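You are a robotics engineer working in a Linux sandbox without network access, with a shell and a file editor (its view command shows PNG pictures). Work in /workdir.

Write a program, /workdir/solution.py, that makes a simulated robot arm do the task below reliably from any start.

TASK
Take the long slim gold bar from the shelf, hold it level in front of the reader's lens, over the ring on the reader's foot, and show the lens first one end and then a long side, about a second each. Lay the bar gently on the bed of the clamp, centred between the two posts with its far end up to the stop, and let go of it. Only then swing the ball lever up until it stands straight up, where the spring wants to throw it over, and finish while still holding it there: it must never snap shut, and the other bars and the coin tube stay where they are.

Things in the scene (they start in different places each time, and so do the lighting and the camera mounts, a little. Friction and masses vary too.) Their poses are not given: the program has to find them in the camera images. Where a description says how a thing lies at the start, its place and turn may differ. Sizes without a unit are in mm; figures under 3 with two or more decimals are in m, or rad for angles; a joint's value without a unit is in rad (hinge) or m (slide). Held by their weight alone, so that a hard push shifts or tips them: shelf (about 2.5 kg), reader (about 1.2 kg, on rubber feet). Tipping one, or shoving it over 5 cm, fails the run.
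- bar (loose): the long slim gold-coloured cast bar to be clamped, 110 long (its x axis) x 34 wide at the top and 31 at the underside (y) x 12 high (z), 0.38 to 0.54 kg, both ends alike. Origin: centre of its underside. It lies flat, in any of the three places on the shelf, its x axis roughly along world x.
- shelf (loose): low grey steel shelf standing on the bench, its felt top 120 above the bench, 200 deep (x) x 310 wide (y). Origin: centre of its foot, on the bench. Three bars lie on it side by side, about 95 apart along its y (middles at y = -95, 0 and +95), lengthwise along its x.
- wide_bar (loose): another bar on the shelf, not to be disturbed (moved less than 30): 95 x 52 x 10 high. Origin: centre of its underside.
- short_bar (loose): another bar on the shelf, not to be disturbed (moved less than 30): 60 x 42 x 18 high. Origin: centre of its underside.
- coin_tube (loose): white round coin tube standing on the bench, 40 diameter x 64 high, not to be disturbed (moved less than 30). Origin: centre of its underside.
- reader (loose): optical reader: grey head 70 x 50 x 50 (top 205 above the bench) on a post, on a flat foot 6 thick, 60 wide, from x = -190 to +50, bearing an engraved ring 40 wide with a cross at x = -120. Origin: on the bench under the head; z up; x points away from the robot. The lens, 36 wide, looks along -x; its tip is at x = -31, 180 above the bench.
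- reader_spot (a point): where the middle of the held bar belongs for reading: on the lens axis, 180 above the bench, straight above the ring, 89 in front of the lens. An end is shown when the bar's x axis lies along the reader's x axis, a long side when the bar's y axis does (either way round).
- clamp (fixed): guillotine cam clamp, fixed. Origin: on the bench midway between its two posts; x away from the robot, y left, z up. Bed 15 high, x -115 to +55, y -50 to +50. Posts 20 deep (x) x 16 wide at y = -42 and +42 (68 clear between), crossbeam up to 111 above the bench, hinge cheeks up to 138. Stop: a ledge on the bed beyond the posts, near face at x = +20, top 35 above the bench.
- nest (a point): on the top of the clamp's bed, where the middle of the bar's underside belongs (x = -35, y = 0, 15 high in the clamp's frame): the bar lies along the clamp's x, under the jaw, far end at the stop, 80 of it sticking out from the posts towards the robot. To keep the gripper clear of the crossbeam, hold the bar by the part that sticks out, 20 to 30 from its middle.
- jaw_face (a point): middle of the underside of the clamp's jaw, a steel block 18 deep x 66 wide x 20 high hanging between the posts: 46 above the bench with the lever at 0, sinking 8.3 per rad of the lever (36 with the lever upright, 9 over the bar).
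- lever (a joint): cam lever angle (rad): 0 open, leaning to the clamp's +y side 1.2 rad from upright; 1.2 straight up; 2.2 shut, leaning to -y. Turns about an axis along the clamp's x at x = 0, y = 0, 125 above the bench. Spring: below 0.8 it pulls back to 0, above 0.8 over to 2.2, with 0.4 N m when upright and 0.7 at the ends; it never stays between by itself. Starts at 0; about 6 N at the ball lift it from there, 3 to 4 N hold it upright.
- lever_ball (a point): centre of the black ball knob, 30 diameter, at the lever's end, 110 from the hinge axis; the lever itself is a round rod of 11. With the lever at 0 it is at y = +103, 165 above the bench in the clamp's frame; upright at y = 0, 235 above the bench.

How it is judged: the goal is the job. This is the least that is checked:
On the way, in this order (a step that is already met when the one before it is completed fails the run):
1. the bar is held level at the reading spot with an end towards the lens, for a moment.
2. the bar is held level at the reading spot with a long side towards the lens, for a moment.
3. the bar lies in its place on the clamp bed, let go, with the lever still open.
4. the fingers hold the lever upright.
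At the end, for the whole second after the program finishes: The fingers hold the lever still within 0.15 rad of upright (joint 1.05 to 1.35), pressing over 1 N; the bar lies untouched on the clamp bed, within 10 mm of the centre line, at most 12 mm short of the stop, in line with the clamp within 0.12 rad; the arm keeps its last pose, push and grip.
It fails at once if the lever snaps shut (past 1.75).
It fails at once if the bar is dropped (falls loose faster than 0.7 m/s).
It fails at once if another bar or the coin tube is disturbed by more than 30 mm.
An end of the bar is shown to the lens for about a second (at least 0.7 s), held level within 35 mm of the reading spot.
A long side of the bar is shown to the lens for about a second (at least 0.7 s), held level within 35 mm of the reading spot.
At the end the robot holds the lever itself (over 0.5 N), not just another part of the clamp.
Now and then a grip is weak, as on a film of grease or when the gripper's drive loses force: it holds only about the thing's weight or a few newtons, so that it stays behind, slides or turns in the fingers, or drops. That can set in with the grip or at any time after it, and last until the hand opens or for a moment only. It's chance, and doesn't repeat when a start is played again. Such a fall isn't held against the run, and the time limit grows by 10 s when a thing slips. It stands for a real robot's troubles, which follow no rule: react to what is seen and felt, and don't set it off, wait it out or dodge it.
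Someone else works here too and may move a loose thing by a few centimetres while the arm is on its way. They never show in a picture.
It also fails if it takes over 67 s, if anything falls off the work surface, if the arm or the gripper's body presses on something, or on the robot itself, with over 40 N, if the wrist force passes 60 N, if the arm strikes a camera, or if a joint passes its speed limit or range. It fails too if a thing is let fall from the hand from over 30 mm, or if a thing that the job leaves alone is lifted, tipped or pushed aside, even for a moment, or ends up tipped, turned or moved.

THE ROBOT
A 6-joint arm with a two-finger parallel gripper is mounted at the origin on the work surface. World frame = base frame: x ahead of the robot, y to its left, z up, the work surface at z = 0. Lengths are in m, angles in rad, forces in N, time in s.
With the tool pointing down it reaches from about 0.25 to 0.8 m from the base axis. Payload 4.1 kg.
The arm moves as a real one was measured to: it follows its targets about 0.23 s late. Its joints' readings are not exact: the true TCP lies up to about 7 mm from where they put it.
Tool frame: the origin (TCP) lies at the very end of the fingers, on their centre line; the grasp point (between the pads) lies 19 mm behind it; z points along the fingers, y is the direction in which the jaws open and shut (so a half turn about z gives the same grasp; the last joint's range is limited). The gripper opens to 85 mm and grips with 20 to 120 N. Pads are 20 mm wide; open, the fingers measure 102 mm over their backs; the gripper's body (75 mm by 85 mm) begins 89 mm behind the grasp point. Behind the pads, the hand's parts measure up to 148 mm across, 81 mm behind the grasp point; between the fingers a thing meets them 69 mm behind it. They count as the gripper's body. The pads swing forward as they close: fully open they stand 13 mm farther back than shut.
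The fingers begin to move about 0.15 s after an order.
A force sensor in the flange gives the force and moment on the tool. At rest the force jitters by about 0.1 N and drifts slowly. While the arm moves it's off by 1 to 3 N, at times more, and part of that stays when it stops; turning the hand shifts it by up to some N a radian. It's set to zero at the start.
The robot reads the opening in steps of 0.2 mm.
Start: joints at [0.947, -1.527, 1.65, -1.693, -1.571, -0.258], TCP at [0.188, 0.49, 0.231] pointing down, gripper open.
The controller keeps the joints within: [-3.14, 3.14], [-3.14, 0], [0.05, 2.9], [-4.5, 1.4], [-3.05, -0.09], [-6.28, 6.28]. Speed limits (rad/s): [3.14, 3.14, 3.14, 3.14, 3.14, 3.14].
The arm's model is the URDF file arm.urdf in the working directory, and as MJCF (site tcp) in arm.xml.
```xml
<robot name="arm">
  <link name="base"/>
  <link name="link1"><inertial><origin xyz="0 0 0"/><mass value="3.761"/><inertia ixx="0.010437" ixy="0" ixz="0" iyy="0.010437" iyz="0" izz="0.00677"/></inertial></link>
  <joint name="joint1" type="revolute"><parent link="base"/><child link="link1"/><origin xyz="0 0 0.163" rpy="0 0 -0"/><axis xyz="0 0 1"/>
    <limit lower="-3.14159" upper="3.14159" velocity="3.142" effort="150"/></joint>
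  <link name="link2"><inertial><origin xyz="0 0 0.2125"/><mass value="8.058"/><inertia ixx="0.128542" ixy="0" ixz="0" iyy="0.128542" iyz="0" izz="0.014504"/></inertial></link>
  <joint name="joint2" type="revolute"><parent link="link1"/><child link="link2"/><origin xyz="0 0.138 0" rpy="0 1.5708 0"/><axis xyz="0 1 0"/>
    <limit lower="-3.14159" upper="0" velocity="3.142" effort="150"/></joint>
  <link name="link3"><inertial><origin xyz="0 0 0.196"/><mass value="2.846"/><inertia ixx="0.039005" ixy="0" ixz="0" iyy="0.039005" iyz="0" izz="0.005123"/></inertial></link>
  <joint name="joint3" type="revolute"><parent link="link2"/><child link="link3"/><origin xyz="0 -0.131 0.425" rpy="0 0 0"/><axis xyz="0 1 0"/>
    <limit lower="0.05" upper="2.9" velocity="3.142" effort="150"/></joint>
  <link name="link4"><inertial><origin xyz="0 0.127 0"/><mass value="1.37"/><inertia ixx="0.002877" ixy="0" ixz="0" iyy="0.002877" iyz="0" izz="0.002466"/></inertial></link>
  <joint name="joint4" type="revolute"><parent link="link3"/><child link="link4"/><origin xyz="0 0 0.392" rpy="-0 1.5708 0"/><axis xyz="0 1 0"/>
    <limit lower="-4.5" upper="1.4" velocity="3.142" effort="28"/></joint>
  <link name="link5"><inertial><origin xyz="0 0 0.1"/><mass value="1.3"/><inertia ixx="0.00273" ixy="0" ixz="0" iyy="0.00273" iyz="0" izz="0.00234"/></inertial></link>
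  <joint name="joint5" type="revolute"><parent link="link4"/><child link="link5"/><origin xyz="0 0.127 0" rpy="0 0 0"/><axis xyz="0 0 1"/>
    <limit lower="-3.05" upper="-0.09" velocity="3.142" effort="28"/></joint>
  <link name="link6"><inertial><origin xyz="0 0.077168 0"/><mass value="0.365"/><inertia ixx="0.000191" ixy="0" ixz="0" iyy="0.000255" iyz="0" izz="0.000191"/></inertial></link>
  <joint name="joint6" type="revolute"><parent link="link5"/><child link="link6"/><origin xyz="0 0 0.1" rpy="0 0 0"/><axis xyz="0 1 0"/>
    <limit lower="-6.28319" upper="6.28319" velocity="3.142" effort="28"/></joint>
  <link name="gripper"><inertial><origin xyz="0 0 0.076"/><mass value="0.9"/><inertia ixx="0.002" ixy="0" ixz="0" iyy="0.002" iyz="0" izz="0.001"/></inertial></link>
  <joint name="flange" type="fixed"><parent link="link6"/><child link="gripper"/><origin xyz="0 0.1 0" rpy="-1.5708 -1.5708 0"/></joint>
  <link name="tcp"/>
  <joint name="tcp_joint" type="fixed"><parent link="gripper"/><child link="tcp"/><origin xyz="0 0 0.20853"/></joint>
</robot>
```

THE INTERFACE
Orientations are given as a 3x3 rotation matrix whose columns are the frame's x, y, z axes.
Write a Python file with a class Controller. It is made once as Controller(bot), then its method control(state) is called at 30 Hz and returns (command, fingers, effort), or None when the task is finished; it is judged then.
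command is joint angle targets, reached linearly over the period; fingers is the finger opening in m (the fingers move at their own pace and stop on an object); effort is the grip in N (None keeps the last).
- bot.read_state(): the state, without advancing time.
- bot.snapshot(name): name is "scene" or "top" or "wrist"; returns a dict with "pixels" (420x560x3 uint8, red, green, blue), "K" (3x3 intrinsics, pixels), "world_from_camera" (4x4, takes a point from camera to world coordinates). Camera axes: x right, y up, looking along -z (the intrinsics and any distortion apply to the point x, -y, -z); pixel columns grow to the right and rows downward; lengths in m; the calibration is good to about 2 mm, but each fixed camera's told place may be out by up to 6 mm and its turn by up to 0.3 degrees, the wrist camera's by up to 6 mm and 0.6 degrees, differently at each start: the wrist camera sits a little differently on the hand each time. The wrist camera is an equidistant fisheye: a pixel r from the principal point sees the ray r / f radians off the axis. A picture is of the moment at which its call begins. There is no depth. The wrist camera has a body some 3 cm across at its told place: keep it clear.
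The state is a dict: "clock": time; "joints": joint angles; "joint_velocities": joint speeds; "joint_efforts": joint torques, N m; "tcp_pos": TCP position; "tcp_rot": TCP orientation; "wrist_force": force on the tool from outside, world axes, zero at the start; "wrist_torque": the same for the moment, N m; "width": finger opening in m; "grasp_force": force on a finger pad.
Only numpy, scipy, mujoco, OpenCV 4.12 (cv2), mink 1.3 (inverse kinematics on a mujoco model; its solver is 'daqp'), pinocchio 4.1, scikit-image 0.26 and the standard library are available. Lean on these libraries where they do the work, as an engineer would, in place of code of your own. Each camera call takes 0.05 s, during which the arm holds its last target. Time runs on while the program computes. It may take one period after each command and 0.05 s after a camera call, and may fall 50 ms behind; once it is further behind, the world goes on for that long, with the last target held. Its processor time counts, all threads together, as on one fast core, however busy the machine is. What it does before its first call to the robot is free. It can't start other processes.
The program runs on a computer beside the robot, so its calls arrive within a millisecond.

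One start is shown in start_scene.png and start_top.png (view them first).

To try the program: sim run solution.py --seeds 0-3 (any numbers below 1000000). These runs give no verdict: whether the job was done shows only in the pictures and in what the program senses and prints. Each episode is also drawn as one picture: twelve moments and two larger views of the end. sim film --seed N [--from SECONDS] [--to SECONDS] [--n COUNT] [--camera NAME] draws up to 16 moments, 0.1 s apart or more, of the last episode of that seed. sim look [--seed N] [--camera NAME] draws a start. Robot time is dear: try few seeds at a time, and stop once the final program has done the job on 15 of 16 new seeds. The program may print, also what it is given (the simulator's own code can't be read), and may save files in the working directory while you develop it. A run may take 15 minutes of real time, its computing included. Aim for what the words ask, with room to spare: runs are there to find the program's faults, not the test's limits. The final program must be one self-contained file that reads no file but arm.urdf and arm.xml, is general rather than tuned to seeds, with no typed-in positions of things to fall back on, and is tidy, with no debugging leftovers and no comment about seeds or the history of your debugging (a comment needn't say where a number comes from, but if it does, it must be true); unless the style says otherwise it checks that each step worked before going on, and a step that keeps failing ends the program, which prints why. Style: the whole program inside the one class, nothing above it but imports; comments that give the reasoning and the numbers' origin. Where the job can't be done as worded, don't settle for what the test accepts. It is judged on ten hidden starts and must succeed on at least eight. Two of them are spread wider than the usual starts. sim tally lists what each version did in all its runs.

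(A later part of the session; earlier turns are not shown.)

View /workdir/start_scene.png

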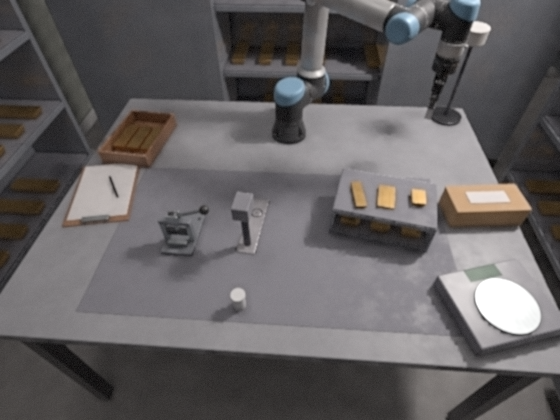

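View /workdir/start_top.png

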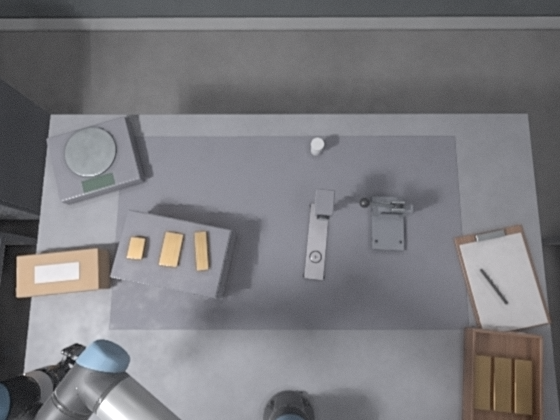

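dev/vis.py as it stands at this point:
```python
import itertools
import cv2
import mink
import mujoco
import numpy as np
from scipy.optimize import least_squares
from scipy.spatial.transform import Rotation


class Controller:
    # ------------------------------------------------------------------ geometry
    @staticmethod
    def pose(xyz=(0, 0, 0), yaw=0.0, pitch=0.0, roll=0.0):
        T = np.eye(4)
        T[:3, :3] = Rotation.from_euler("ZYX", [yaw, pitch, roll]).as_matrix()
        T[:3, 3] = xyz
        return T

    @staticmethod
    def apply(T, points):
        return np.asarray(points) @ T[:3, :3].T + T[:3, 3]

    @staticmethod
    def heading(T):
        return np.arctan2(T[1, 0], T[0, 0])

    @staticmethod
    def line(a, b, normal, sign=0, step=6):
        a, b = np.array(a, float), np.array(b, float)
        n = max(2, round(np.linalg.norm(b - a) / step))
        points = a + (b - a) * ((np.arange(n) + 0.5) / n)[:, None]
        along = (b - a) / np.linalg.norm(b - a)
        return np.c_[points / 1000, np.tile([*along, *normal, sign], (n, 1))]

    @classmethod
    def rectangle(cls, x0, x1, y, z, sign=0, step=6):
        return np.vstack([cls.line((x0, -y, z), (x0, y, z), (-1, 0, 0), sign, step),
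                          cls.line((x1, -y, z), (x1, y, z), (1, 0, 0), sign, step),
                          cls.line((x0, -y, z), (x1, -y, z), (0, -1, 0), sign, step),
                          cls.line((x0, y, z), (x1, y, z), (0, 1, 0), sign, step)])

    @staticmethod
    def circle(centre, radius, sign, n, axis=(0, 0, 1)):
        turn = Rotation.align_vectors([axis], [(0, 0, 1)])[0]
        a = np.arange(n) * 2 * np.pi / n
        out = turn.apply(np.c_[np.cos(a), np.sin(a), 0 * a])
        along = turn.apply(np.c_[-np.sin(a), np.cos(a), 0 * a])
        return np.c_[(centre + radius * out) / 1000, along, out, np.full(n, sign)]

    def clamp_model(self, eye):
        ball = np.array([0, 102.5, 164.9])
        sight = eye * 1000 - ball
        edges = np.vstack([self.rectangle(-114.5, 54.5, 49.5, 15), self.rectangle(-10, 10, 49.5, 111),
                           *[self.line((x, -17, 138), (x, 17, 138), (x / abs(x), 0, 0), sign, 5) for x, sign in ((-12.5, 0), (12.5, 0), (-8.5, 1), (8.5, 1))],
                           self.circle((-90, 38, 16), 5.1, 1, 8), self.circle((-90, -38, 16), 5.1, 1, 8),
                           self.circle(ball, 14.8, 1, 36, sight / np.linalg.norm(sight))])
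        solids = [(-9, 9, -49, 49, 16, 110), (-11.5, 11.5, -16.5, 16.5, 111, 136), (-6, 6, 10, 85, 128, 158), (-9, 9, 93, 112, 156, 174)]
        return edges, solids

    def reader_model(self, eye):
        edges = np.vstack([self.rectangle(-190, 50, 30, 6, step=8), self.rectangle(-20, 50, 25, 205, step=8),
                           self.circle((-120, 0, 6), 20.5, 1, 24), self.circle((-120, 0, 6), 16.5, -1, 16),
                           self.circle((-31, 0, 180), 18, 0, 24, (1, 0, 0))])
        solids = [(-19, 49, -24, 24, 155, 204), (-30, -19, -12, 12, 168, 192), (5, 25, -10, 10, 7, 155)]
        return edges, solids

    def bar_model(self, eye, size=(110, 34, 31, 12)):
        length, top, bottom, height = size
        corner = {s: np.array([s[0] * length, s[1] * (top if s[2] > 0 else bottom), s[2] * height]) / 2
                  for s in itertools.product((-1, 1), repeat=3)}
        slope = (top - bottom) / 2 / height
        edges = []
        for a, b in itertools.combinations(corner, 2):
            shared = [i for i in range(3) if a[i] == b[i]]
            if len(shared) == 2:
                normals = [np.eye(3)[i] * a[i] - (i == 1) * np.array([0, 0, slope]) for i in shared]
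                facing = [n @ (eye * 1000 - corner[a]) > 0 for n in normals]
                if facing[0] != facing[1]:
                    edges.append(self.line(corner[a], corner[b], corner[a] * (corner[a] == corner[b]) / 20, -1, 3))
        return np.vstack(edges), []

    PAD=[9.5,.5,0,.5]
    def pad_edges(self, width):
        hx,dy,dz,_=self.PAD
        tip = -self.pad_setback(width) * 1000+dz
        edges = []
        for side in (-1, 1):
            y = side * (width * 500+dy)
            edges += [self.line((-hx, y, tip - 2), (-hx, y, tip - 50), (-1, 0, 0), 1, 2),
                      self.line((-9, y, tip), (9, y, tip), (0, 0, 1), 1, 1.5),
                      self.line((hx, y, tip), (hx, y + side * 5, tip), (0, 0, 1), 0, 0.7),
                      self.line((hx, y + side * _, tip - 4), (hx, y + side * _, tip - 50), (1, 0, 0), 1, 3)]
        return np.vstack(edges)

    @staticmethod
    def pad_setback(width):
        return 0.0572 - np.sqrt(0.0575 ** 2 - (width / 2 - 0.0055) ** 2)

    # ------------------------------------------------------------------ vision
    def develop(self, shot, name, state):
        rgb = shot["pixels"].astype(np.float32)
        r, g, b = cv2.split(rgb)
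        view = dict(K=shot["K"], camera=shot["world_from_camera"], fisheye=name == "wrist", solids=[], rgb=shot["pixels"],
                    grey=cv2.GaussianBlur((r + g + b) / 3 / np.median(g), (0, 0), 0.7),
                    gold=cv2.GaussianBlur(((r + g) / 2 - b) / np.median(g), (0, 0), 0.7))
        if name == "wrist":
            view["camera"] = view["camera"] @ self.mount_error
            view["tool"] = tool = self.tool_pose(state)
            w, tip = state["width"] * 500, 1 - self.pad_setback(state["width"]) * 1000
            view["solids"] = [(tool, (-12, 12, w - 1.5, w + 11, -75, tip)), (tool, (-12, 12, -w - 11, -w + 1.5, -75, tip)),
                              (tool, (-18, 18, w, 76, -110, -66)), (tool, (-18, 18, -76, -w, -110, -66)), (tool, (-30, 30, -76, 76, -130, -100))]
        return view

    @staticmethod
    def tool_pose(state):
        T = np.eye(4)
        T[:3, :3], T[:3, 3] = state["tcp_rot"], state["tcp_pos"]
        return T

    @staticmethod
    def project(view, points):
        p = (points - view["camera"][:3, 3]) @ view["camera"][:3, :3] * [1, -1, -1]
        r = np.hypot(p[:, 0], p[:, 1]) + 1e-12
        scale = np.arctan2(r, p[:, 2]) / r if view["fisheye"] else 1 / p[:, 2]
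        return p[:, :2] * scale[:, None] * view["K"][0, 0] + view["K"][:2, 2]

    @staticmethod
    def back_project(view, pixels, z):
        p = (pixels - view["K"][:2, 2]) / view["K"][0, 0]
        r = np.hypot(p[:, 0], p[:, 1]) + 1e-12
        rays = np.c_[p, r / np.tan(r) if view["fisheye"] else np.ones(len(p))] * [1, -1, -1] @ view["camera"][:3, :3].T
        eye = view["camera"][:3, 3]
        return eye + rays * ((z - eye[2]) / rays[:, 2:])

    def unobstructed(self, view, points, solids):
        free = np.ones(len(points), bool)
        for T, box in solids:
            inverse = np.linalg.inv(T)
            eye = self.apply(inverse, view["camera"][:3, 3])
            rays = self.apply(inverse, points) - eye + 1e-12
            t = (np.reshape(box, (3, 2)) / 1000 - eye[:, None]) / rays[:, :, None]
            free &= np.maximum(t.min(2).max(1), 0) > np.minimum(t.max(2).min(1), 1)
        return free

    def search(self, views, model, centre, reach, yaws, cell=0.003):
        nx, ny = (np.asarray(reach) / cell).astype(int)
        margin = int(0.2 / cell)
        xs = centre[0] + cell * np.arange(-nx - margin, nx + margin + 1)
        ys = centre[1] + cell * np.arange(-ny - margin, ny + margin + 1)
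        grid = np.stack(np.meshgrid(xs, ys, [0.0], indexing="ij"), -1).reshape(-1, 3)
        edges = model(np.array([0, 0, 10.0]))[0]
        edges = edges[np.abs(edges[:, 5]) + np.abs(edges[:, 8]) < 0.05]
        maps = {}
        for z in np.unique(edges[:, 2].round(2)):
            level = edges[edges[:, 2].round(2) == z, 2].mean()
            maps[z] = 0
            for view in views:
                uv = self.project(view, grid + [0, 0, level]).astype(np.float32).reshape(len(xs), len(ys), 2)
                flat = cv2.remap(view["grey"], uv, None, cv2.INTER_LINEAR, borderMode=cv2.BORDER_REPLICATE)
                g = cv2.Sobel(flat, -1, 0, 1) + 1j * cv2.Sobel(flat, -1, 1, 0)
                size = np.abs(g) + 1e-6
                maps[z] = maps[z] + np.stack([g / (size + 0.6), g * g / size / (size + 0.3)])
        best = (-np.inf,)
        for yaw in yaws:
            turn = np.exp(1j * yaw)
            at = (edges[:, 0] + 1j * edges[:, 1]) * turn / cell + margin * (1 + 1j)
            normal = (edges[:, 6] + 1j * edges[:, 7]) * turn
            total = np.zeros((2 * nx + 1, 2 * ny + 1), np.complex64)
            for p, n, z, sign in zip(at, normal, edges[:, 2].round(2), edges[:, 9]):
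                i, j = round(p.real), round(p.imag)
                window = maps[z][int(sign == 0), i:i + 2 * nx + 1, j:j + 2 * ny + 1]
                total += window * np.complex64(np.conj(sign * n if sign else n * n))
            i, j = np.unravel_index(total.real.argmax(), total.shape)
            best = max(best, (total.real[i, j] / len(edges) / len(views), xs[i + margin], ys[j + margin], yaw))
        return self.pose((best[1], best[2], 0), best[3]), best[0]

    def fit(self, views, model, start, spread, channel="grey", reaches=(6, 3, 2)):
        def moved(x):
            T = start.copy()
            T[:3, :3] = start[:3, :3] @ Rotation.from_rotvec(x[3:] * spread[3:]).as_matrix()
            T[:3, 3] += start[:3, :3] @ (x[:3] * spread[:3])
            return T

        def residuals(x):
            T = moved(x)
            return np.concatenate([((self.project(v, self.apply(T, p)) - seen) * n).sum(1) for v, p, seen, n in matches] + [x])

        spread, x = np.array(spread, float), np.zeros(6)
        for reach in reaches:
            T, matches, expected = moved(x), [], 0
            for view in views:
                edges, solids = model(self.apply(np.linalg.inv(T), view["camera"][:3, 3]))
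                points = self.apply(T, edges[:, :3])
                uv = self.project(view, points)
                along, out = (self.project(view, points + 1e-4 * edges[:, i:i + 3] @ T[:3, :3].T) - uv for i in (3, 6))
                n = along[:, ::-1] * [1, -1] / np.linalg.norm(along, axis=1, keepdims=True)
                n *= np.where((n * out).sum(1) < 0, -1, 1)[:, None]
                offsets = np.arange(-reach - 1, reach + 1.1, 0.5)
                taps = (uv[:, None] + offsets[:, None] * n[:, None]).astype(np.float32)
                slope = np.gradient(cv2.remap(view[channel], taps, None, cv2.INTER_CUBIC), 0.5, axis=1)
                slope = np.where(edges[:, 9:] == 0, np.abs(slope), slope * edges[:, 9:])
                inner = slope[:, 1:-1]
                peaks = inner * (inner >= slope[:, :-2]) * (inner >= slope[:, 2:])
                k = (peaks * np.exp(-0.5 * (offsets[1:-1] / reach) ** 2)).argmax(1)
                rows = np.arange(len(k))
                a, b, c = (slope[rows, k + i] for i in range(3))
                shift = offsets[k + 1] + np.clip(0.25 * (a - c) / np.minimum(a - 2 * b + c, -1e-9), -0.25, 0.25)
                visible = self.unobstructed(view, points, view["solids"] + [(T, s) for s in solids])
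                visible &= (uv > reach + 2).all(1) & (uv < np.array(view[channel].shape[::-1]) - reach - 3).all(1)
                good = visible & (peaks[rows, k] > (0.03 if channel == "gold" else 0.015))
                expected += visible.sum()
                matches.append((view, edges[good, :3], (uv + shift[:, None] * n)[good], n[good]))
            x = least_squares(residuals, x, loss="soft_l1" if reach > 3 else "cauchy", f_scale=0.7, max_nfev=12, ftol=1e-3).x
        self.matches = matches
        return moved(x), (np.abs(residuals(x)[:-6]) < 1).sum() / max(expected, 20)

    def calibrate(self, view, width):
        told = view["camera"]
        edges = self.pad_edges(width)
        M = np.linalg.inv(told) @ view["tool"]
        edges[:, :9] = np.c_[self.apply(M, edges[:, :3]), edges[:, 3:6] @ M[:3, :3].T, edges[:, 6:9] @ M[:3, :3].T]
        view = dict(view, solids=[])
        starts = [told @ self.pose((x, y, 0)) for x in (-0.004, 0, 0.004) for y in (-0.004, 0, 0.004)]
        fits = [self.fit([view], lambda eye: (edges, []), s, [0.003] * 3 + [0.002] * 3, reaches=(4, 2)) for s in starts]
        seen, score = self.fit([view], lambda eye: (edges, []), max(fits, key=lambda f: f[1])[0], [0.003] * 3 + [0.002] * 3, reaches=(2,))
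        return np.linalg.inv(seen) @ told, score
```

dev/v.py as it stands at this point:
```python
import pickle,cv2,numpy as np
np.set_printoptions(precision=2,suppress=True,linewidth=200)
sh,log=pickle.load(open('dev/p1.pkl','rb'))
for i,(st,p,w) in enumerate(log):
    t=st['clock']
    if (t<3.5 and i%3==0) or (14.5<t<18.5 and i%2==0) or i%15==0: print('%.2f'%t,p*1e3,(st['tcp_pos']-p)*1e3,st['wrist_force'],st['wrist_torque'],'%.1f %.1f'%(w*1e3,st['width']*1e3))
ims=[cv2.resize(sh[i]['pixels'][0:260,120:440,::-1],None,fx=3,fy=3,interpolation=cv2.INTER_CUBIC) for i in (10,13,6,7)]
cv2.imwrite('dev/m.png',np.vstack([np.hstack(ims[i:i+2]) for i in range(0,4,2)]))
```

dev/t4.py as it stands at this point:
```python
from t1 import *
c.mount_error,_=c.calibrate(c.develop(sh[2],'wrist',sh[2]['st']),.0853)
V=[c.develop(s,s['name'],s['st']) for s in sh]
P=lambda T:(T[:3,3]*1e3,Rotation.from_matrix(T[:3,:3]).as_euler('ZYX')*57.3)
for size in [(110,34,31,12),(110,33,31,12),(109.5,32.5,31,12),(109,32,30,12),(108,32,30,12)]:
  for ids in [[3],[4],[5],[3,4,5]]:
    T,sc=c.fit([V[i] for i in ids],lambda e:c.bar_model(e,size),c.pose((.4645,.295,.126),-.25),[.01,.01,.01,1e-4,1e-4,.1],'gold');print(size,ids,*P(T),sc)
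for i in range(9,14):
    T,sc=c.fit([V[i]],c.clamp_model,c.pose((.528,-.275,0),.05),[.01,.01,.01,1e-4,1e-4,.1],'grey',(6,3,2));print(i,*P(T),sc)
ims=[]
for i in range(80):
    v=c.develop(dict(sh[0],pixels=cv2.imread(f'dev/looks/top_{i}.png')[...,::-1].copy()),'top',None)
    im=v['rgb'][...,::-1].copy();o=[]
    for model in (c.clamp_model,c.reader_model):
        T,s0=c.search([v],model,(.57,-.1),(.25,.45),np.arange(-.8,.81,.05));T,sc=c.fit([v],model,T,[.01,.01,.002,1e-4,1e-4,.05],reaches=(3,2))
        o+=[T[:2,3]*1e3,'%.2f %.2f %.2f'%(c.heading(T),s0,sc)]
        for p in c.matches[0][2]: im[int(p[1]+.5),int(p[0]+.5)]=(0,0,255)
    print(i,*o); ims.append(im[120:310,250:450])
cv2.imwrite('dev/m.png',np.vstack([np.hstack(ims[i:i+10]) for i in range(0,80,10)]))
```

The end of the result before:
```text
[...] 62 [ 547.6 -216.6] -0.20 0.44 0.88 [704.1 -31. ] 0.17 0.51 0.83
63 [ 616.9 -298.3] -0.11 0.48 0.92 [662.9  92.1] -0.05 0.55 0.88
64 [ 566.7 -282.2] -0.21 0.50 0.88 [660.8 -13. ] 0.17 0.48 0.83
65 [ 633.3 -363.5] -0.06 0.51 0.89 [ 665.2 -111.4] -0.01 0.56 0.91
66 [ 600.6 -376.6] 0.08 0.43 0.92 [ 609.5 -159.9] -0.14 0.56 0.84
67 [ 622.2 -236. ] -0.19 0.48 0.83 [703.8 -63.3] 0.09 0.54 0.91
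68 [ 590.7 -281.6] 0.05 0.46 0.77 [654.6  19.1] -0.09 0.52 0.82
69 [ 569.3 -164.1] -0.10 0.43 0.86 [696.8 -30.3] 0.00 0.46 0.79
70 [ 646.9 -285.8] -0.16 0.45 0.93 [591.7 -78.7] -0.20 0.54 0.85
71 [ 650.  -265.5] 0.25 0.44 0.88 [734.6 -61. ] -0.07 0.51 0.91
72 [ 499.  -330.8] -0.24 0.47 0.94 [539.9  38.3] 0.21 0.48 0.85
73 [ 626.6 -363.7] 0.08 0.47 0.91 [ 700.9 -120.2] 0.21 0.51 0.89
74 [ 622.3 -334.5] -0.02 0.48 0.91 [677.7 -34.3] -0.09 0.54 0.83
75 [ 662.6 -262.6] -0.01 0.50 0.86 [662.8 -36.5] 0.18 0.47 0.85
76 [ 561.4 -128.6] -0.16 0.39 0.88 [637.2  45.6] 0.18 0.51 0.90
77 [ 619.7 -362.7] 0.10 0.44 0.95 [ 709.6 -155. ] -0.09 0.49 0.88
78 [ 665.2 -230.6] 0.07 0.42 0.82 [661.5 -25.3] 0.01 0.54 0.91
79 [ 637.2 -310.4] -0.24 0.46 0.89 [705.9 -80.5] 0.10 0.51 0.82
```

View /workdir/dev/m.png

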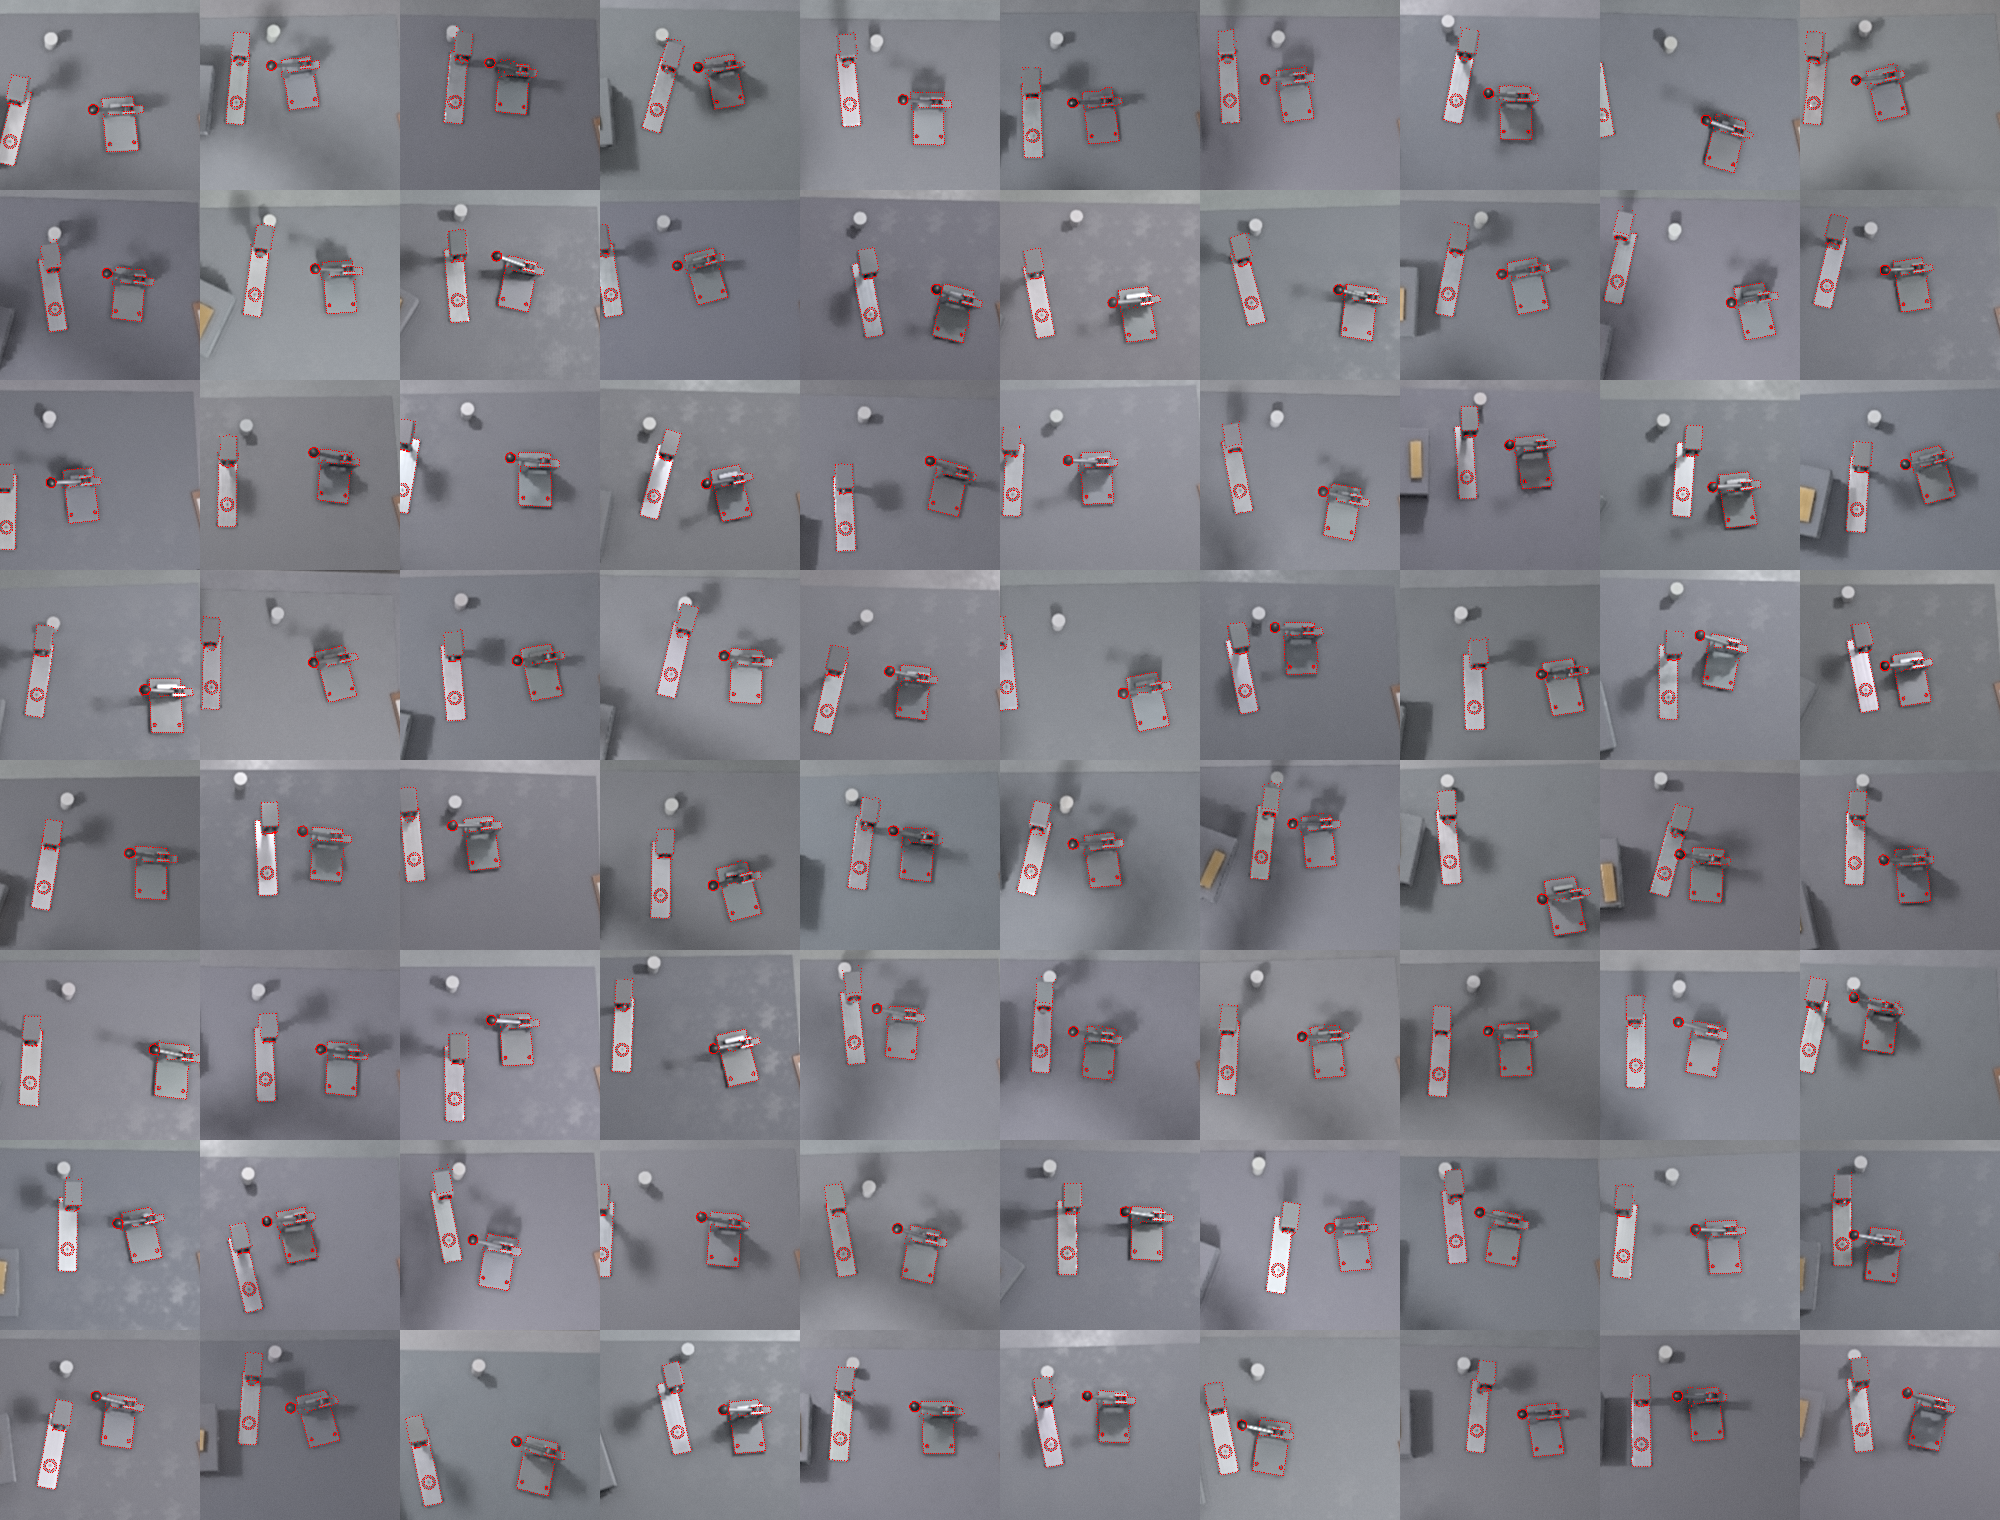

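```bash
cd /workdir; cat > solution.py <<'E'
import itertools

import cv2
import mink
import mujoco
import numpy as np
from scipy.optimize import least_squares
from scipy.spatial.transform import Rotation


class Controller:
    """Shows the slim bar to the reader, lays it in the clamp and holds the lever upright."""

    class Failed(Exception):
        """A step that cannot be completed: ends the program."""

    class Slipped(Exception):
        """The bar is no longer where it was in the fingers."""

    RATE = 30
    TRAVEL_Z = 0.245
    SHELF_Z = 0.120
    BAR_HALF = 0.006
    GRIP_OFFSET = 0.026
    BAR_GRIP = 90
    BALL_GRIP = 20
    BALL_DEPTH = 0.013

    def __init__(self, bot):
        self.arm = mink.Configuration(mujoco.MjModel.from_xml_path("arm.xml"))
        self.tcp_task = mink.FrameTask("tcp", "site", position_cost=1.0, orientation_cost=0.5, lm_damping=1e-6)
        self.bot = bot
        self.state = bot.read_state()
        self.q = np.array(self.state["joints"])
        self.target = self.tool_pose(self.state)
        self.opening, self.effort = 0.085, self.BAR_GRIP
        self.forces = []
        self.mount_error = np.eye(4)
        self.in_hand = None
        self.shown = 0
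        self.job = self.run()

    def control(self, state):
        self.state = state
        self.forces = self.forces[-9:] + [np.array(state["wrist_force"])]
        try:
            next(self.job)
        except StopIteration:
            return None
        except self.Failed as why:
            self.say(f"giving up: {why}")
            return None
        return self.q, self.opening, self.effort

    def say(self, text):
        print(f"{self.state['clock']:5.1f} s  {text}")

    # ------------------------------------------------------------------ the job

    def run(self):
        yield from self.survey()
        for _ in range(5):
            try:
                yield from self.pick()
                yield from self.show()
                if (yield from self.lay()):
                    break
            except self.Slipped as what:
                self.say(f"the bar slipped: {what}")
                yield from self.recover()
        else:
            raise self.Failed("five tries did not get the bar into the clamp")
        for _ in range(3):
            if (yield from self.raise_lever()):
                self.say("holding the lever upright")
                return
        raise self.Failed("the lever's ball would not stay in the fingers")

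    def survey(self):
        top, wide = self.look("top"), self.look("wrist")
        self.opening = 0.040
        yield
        yaws = np.arange(-0.8, 0.81, 0.05)
        found = []
        for name, model in (("clamp", self.clamp_model), ("reader", self.reader_model)):
            guess, _ = self.search(top, model, (0.58, -0.1, 0), (0.27, 0.5), yaws)
            pose, score = self.fit([top], model, guess, self.flat(0.01, 0.002, 0.05), reaches=(3, 2))
            if score < 0.5:
                raise self.Failed(f"the {name} is not to be seen from above")
            found.append(pose)
        self.clamp, self.reader = found
        self.bar, score = self.find_bar(top, (0.55, 0.15), (0.3, 0.5), self.SHELF_Z)
        if score < 0.6:
            raise self.Failed("no slim bar to be seen on the shelf")
        self.floor = self.SHELF_Z
        yield from self.fingers(0.040)
        self.mount_error = self.calibrate([wide, self.look("wrist")])

    def find_bar(self, view, centre, reach, floor):
        guess, _ = self.search(view, self.bar_outline, (*centre, floor + self.BAR_HALF), reach,
                               np.arange(-1.56, 1.57, 0.08), "gold")
        return self.fit([view], self.bar_model, guess, self.flat(0.01, 0.004, 0.08), "gold")

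    def grip_pose(self, height):
        """Tool pose over the bar's near part, the shut fingers' tips `height` above its underside."""
        return self.bar @ self.pose((-self.GRIP_OFFSET, 0, height - self.BAR_HALF), roll=np.pi)

    def pick(self):
        self.opening = 0.056
        yield from self.travel(self.grip_pose(0.07))
        for _ in range(6):
            yield from self.settle(0.002)
            view = self.look("wrist")
            bar, score = self.fit([view], self.bar_model, self.bar, self.flat(0.01, 0.004, 0.08), "gold")
            if score < 0.8:
                bar, score = self.find_bar(view, self.bar[:2, 3], (0.09, 0.09), self.floor)
            if score < 0.6:
                raise self.Failed("the hand's camera does not see the bar")
            self.bar = bar
            self.opening = self.room_for_fingers(view)
            if self.distance(self.grip_pose(0.022), self.target) > 0.003:
                yield from self.move(self.grip_pose(0.022))
                continue
            yield from self.move(self.grip_pose(0.022))
            yield from self.settle()
            down = np.array([0, 0, -1.0])
            if not (yield from self.creep(down, 0.020, 0.014)):
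                yield from self.creep(down, 0.011, 0.007)
            height = self.target[2, 3] + self.pad_setback(self.opening) - self.bar[2, 3] + self.BAR_HALF
            self.note("touch", height * 1000)
            if height < 0.007:
                break
            self.say("a finger landed on something; looking again")
            yield from self.move(self.grip_pose(0.06))
        else:
            raise self.Failed("could not get the fingers round the bar")
        self.bar[2, 3] += height
        yield from self.move(self.grip_pose(0.0005), least=0.2)
        yield from self.settle()
        self.effort = self.BAR_GRIP
        yield from self.fingers(0.0)
        self.in_hand = np.linalg.inv(self.target) @ self.bar
        yield from self.move(self.raised(self.target, 0.018))
        yield from self.settle(0.002)
        self.check_grip(self.look("wrist"))

    def room_for_fingers(self, view):
        """The opening that puts a finger (8.5 thick) in the middle of the gap to the nearest other bar."""
        ys = np.arange(0.020, 0.052, 0.001)
        gap = 0.032
        for side in (-1, 1):
            grid = np.array([(x - self.GRIP_OFFSET, side * y, self.BAR_HALF) for y in ys for x in (-0.012, 0, 0.012)])
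            points = self.apply(self.bar, grid)
            uv = self.project(view, points).astype(np.float32)
            gold = cv2.remap(view["gold"], uv[None], None, cv2.INTER_LINEAR)[0] > 0.2
            gold &= self.unobstructed(view, points, view["solids"])
            if gold.any():
                gap = min(gap, np.abs(grid[gold, 1]).min() - 0.017)
        return 0.034 + np.clip(gap - 0.0085, 0.007, 0.022)

    def check_grip(self, view):
        tool = view["tool"]
        bar, score = self.fit([view], self.bar_model, tool @ self.in_hand, (0.006, 0.002, 0.002, 0.005, 0.05, 0.01), "gold")
        held = np.linalg.inv(tool) @ bar
        self.note("held", held[:3, 3] * 1000, held[2, 0], score)
        if score < 0.6 or abs(held[2, 0]) > 0.10 or not 0.018 < held[0, 3] < 0.036:
            raise self.Slipped("it has moved in the fingers")
        self.in_hand = held
        view["solids"].append((bar, (-58, 58, -20, 20, -7, 7)))

    def carry_pose(self, bar):
        """Tool pose that puts the held bar at the pose `bar`."""
        return bar @ np.linalg.inv(self.in_hand)

    def show(self):
        if self.shown == 2:
            return
        yield from self.travel(self.carry_pose(self.reader @ self.pose((-0.13, -0.05, self.TRAVEL_Z + self.BAR_HALF))))
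        yield from self.settle(0.003)
        view = self.look("wrist")
        self.check_grip(view)
        if not self.find_reader(view):
            raise self.Failed("the hand's camera does not see the reader")
        for _ in range(6):
            spot = self.reading_pose(self.shown * np.pi / 2)
            if self.target[2, 3] > spot[2, 3] + 0.02:
                yield from self.move(self.carry_pose(self.raised(spot, 0.03)))
            yield from self.move(self.carry_pose(spot))
            yield from self.settle(0.002)
            yield from self.wait(0.9)
            view = self.look("wrist")
            self.check_grip(view)
            self.find_reader(view)
            if self.distance(self.reading_pose(0), spot) < 0.010:
                self.shown += 1
                self.say("showed " + ("an end" if self.shown == 1 else "a long side"))
                if self.shown == 2:
                    return
        raise self.Failed("the reader does not stay put")

    def reading_pose(self, turn):
        spot = self.reader @ self.pose((-0.120, 0, 0.180), yaw=turn)
        ball = self.apply(self.clamp, self.ball_at(0))
        if np.linalg.norm((ball - spot[:3, 3])[:2]) < 0.095:
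            spot[2, 3] += 0.016
        return spot

    def find_reader(self, view):
        guess, _ = self.search(view, self.reader_model, (*self.reader[:2, 3], 0), (0.08, 0.08),
                               self.heading(self.reader) + np.arange(-0.4, 0.41, 0.04))
        fits = [self.fit([view], self.reader_model, start, self.flat(0.01, 0.002, 0.05)) for start in (self.reader, guess)]
        pose, score = max(fits, key=lambda f: f[1])
        self.note("reader", pose[:3, 3] * 1000, self.heading(pose), [f[1] for f in fits])
        if score > 0.5:
            self.reader = pose
        return score > 0.5

    def sight_clamp(self, view, reaches=(6, 3, 2)):
        pose, score = self.fit([view], self.clamp_model, self.clamp, self.flat(0.005, 0.003, 0.02), reaches=reaches)
        self.note("clamp", pose[:3, 3] * 1000, self.heading(pose), score)
        if score > 0.45:
            self.clamp = pose
        return score > 0.45

    def over_nest(self, back, height):
        return self.carry_pose(self.clamp @ self.pose((-0.035 - back, 0, 0.015 + self.BAR_HALF + height)))

    def lay(self):
        yield from self.travel(self.carry_pose(self.clamp @ self.pose((-0.095, -0.05, 0.20))))
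        yield from self.settle(0.002)
        view = self.look("wrist")
        self.check_grip(view)
        self.clamp, _ = self.search(view, self.clamp_model, (*self.clamp[:2, 3], 0), (0.03, 0.03),
                                    self.heading(self.clamp) + np.arange(-0.08, 0.081, 0.02))
        if not self.sight_clamp(view):
            raise self.Failed("the hand's camera does not see the clamp")
        yield from self.move(self.over_nest(0.055, 0.06))
        yield from self.move(self.over_nest(0.050, 0.009))
        yield from self.settle(0.002)
        view = self.look("wrist")
        self.check_grip(view)
        self.sight_clamp(view, (4, 2))
        yield from self.move(self.over_nest(0.006, 0.007), least=0.9)
        yield from self.settle()
        self.check_grip(self.look("wrist"))
        ahead, down = self.clamp[:3, 0], np.array([0, 0, -1.0])
        hit = yield from self.creep(ahead, 0.013, 0.007)
        self.note("stop", hit, (self.target - self.over_nest(0, 0))[:3, 3] @ ahead * 1000)
        yield from self.move(self.shifted(self.target, -0.001 * ahead), least=0.2)
        yield from self.settle()
        hit = yield from self.creep(down, 0.016, 0.007)
        self.note("bed", hit, (self.target - self.over_nest(0, 0))[2, 3] * 1000)
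        if not hit:
            raise self.Failed("the bar did not come down on the clamp's bed")
        yield from self.settle()
        self.bar, self.floor = self.target @ self.in_hand, 0.015
        yield from self.let_go()
        yield from self.move(self.shifted(self.raised(self.target, 0.13), -0.03 * ahead))
        yield from self.settle(0.002)
        view = self.look("wrist")
        view["solids"].append((self.bar, (-58, 58, -20, 20, -7, 7)))
        self.sight_clamp(view, (4, 2))
        view["solids"][-1] = (self.clamp, (-14, 14, -51, 51, 26, 140))
        self.bar, score = self.fit([view], self.bar_model, self.bar, self.flat(0.005, 0.001, 0.05), "gold")
        lies = np.linalg.inv(self.clamp) @ self.bar
        self.say(f"the bar lies {-35 - lies[0, 3] * 1000:.1f} mm short of the stop, {lies[1, 3] * 1000:.1f} mm off centre, "
                 f"turned {self.heading(lies):.3f} rad")
        return score > 0.6 and lies[0, 3] > -0.043 and abs(lies[1, 3]) < 0.007 and abs(self.heading(lies)) < 0.08

    def let_go(self):
        self.in_hand = None
        yield from self.fingers(0.054)

    def recover(self):
        self.in_hand = None
        for _ in range(3):
            self.look("wrist"), self.look("scene"), self.look("top")
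            yield from self.wait(0.5)
        raise self.Failed("no recovery yet")

    @staticmethod
    def ball_at(angle):
        return np.array([0, 0.110 * np.sin(1.2 - angle), 0.125 + 0.110 * np.cos(1.2 - angle)])

    def lever_pose(self, angle, height=0.0):
        u = np.clip((angle - 0.3) / 0.55, 0, 1)
        twist = u * u * (3 - 2 * u)
        return self.clamp @ self.pose(self.ball_at(angle) + [0, 0, height - self.BALL_DEPTH],
                                      yaw=(twist - 1) * np.pi / 2, roll=np.pi)

    def raise_lever(self):
        self.opening, self.effort = 0.056, self.BALL_GRIP
        yield from self.travel(self.lever_pose(0, 0.065), self.TRAVEL_Z - 0.03)
        yield from self.settle()
        view = self.look("wrist")
        view["solids"].append((self.bar, (-58, 58, -20, 20, -7, 7)))
        self.sight_clamp(view, (4, 2))
        yield from self.move(self.lever_pose(0), least=0.8)
        yield from self.settle()
        yield from self.fingers(0.0)
        self.look("wrist")
        if not 0.026 < self.state["width"] < 0.037:
            return False
        steps = 4 * self.RATE
        for i in range(1, steps + 1):
            self.aim(self.lever_pose(1.2 * (1 - np.cos(np.pi * i / steps)) / 2))
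            yield
        yield from self.settle()
        self.effort = 40
        yield from self.wait(0.5)
        self.look("wrist")
        return True

    def note(self, *a):
        pass

    # ------------------------------------------------------------------ motion

    def solve(self, pose, iterations=2):
        self.arm.update(self.q)
        self.tcp_task.set_target(mink.SE3.from_matrix(pose))
        for _ in range(iterations):
            self.arm.integrate_inplace(mink.solve_ik(self.arm, [self.tcp_task], 1.0, "daqp", 1e-9), 1.0)
        return self.arm.q.copy()

    def aim(self, pose):
        step = self.solve(pose) - self.q
        self.q = self.q + step / max(1, np.abs(step).max() * self.RATE / 2.6)
        self.target = pose

    def tick(self):
        yield
        if self.in_hand is not None and self.state["width"] < 0.027:
            raise self.Slipped("the fingers are empty")

    def wait(self, seconds):
        for _ in range(round(seconds * self.RATE)):
            yield from self.tick()

    def settle(self, within=0.0005):
        for _ in range(self.RATE):
            tool = self.tool_pose(self.state)
            if self.distance(tool, self.target) < within and np.abs(tool[:3, :3] - self.target[:3, :3]).max() < 10 * within:
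                return
            yield from self.tick()

    def move(self, goal, least=0.3):
        start, length = self.target, self.distance(self.target, goal)
        turn = Rotation.from_matrix(start[:3, :3].T @ goal[:3, :3]).as_rotvec()
        swing = np.abs(self.solve(goal, 8) - self.q).max()
        steps = round(self.RATE * max(least, 1.875 * length / 0.65, np.sqrt(5.77 * length / 1.5), 1.875 * swing / 2.1))
        for i in range(1, steps + 1):
            u = i / steps
            u = u ** 3 * (10 - 15 * u + 6 * u * u)
            pose = self.shifted(start, u * (goal - start)[:3, 3])
            pose[:3, :3] = start[:3, :3] @ Rotation.from_rotvec(u * turn).as_matrix()
            self.aim(pose)
            yield from self.tick()

    def travel(self, goal, height=TRAVEL_Z):
        if self.target[2, 3] < height - 0.02:
            yield from self.move(self.raised(self.target, height - self.target[2, 3]))
        if goal[2, 3] < height - 0.02:
            yield from self.move(self.raised(goal, height - goal[2, 3]))
        yield from self.move(goal)

    def creep(self, direction, distance, speed):
        rest = np.mean(self.forces[-5:], 0)
        for _ in range(round(distance / speed * self.RATE)):
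            self.aim(self.shifted(self.target, direction * speed / self.RATE))
            yield from self.tick()
            if (rest - self.forces[-1]) @ direction > 3.0:
                past = (self.target[:3, 3] - self.state["tcp_pos"]) @ direction
                self.aim(self.shifted(self.target, -direction * (past + 0.0002)))
                yield from self.tick()
                return True
        return False

    def fingers(self, opening):
        self.opening = opening
        widths = []
        while len(widths) < 10 or (np.ptp(widths[-4:]) > 0.0003 and len(widths) < 45):
            yield
            widths.append(self.state["width"])

    # ------------------------------------------------------------------ geometry

    @staticmethod
    def shifted(T, offset):
        T = T.copy()
        T[:3, 3] += offset
        return T

    def raised(self, T, height):
        return self.shifted(T, (0, 0, height))

    @staticmethod
    def distance(A, B):
        return np.linalg.norm(A[:3, 3] - B[:3, 3])

    @staticmethod
    def flat(across, up, yaw):
        return across, across, up, 1e-6, 1e-6, yaw

    def bar_outline(self, eye):
        return self.rectangle(-54, 54, 16, 6, -1, step=4), []

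E
python - <<'E'
v=open('dev/vis.py').read()
v=v[v.index('    @staticmethod\n    def pose('):]
v=v.replace('size=(110, 34, 31, 12)','size=(108.5, 32, 30, 12)')
v=v.replace('''    def develop(self, shot, name, state):
''','''    def look(self, name):
        state = self.bot.read_state()
        return self.develop(self.bot.snapshot(name), name, state)

    def develop(self, shot, name, state):
''').replace('''view["tool"] = tool =''','''view["width"] = state["width"]
            view["tool"] = tool =''')
v=v.replace('def search(self, views, model, centre, reach, yaws, cell=0.003):','def search(self, view, model, centre, reach, yaws, channel="grey", cell=0.003):')
a=v.index('            maps[z] = 0');b=v.index('        best = (-np.inf,)')
v=v[:a]+'''            uv = self.project(view, grid + [0, 0, centre[2] + level]).astype(np.float32).reshape(len(xs), len(ys), 2)
            flat = cv2.remap(view[channel], uv, None, cv2.INTER_LINEAR, borderMode=cv2.BORDER_REPLICATE)
            g = cv2.Sobel(flat, -1, 0, 1) + 1j * cv2.Sobel(flat, -1, 1, 0)
            size = np.abs(g) + 1e-6
            maps[z] = (g / (size + 0.6), g * g / size / (size + 0.3))
'''+v[b:]
v=v.replace('maps[z][int(sign == 0), i:','maps[z][int(sign == 0)][i:').replace(' / len(views)','').replace('best[2], 0)','best[2], centre[2])')
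a=v.index('    def calibrate')
v=v[:a]+'''    def calibrate(self, views):
        told = np.linalg.inv(views[0]["tool"]) @ views[0]["camera"]
        M = np.linalg.inv(told)
        local = []
        for view in views:
            edges = self.pad_edges(view["width"])
            edges[:, :9] = np.c_[self.apply(M, edges[:, :3]), edges[:, 3:6] @ M[:3, :3].T, edges[:, 6:9] @ M[:3, :3].T]
            local.append(dict(view, camera=np.eye(4), solids=[], edges=edges))
        spread = [0.003] * 3 + [0.002] * 3
        fits = [self.fit(local, None, self.pose((x, y, 0)), spread, reaches=(4, 2)) for x in (-0.004, 0, 0.004) for y in (-0.004, 0, 0.004)]
        seen, score = self.fit(local, None, max(fits, key=lambda f: f[1])[0], spread, reaches=(2,))
        self.note("mount", -seen[:3, 3] * 1000, score)
        if score < 0.5:
            raise self.Failed("the hand's camera does not see the pads")
        return np.linalg.inv(seen)
'''
v=v.replace('edges, solids = model(self.apply(np.linalg.inv(T), view["camera"][:3, 3]))','edges, solids = model(self.apply(np.linalg.inv(T), view["camera"][:3, 3])) if model else (view["edges"], [])')
open('solution.py','a').write(v)
E
cat > dev/hook.py <<'E'


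import pickle, time
Base = Controller
class Controller(Base):
    def __init__(self, bot):
        np.set_printoptions(precision=2, suppress=True, linewidth=200)
        self._shots, self._log = [], []
        super().__init__(bot)
    def note(self, *a):
        print('%5.1f    '%self.state['clock'], *[np.round(x,3) if isinstance(x,(float,list)) else x for x in a])
    def develop(self, shot, name, state):
        self._shots.append(dict(shot, name=name, st=state))
        return super().develop(shot, name, state)
    def control(self, state):
        out = super().control(state)
        self._log.append((state, self.target.copy(), self.opening))
        if out is None:
            name='dev/runs/%d.pkl'%(time.time()*1000%1e9); print(name)
            pickle.dump((self._shots, self._log), open(name,'wb'))
        return out
E
mkdir -p dev/runs; cat > dev/go.sh <<'E'
cd /workdir; cat solution.py dev/hook.py $2 > dev/dbg.py; sim run dev/dbg.py --seeds $1
E
cat > dev/off.py <<'E'
import sys,pickle,time,glob; sys.path.insert(0,'.')
from solution import *
np.set_printoptions(precision=1,suppress=True,linewidth=200)
c=Controller.__new__(Controller); c.mount_error=np.eye(4); c.note=print
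P=lambda T:(T[:3,3]*1e3,Rotation.from_matrix(T[:3,:3]).as_euler('ZYX')*57.3)
E
cat > dev/t5.py <<'E'
from off import *
sh,log=pickle.load(open('dev/p1.pkl','rb'));ims=[]
for i in range(80):
    v=c.develop(dict(sh[0],pixels=cv2.imread(f'dev/looks/top_{i}.png')[...,::-1].copy()),'top',None)
    t=time.time();c.bar,sc=c.find_bar(v,(.55,.15),(.3,.5),.12);t=time.time()-t
    print(i,*P(c.bar),'%.2f %.2f'%(sc,t),c.room_for_fingers(v))
    im=v['rgb'][...,::-1].copy()
    for p in c.matches[0][2]: im[int(p[1]+.5),int(p[0]+.5)]=(0,0,255)
    ims.append(im[160:320,80:280])
cv2.imwrite('dev/m.png',np.vstack([np.hstack(ims[i:i+10]) for i in range(0,80,10)]))
E
OMP_NUM_THREADS=1 python dev/t5.py | awk '{print $(NF-2),$(NF-1),substr($NF,1,5)}' | sort | uniq -c | head -30
```

View /workdir/dev/m.png

```text
      1 0.96 0.16 0.041
      3 0.96 0.16 0.056
      1 0.97 0.16 0.041
      2 0.97 0.16 0.056
      7 0.98 0.15 0.056
      6 0.98 0.16 0.056
     14 0.99 0.15 0.056
      1 0.99 0.16 0.041
      1 0.99 0.16 0.052
     15 0.99 0.16 0.056
      1 0.99 0.17 0.056
      3 1.00 0.15 0.041
     11 1.00 0.15 0.056
      1 1.00 0.16 0.054
     12 1.00 0.16 0.056
      1 1.00 0.17 0.056
```

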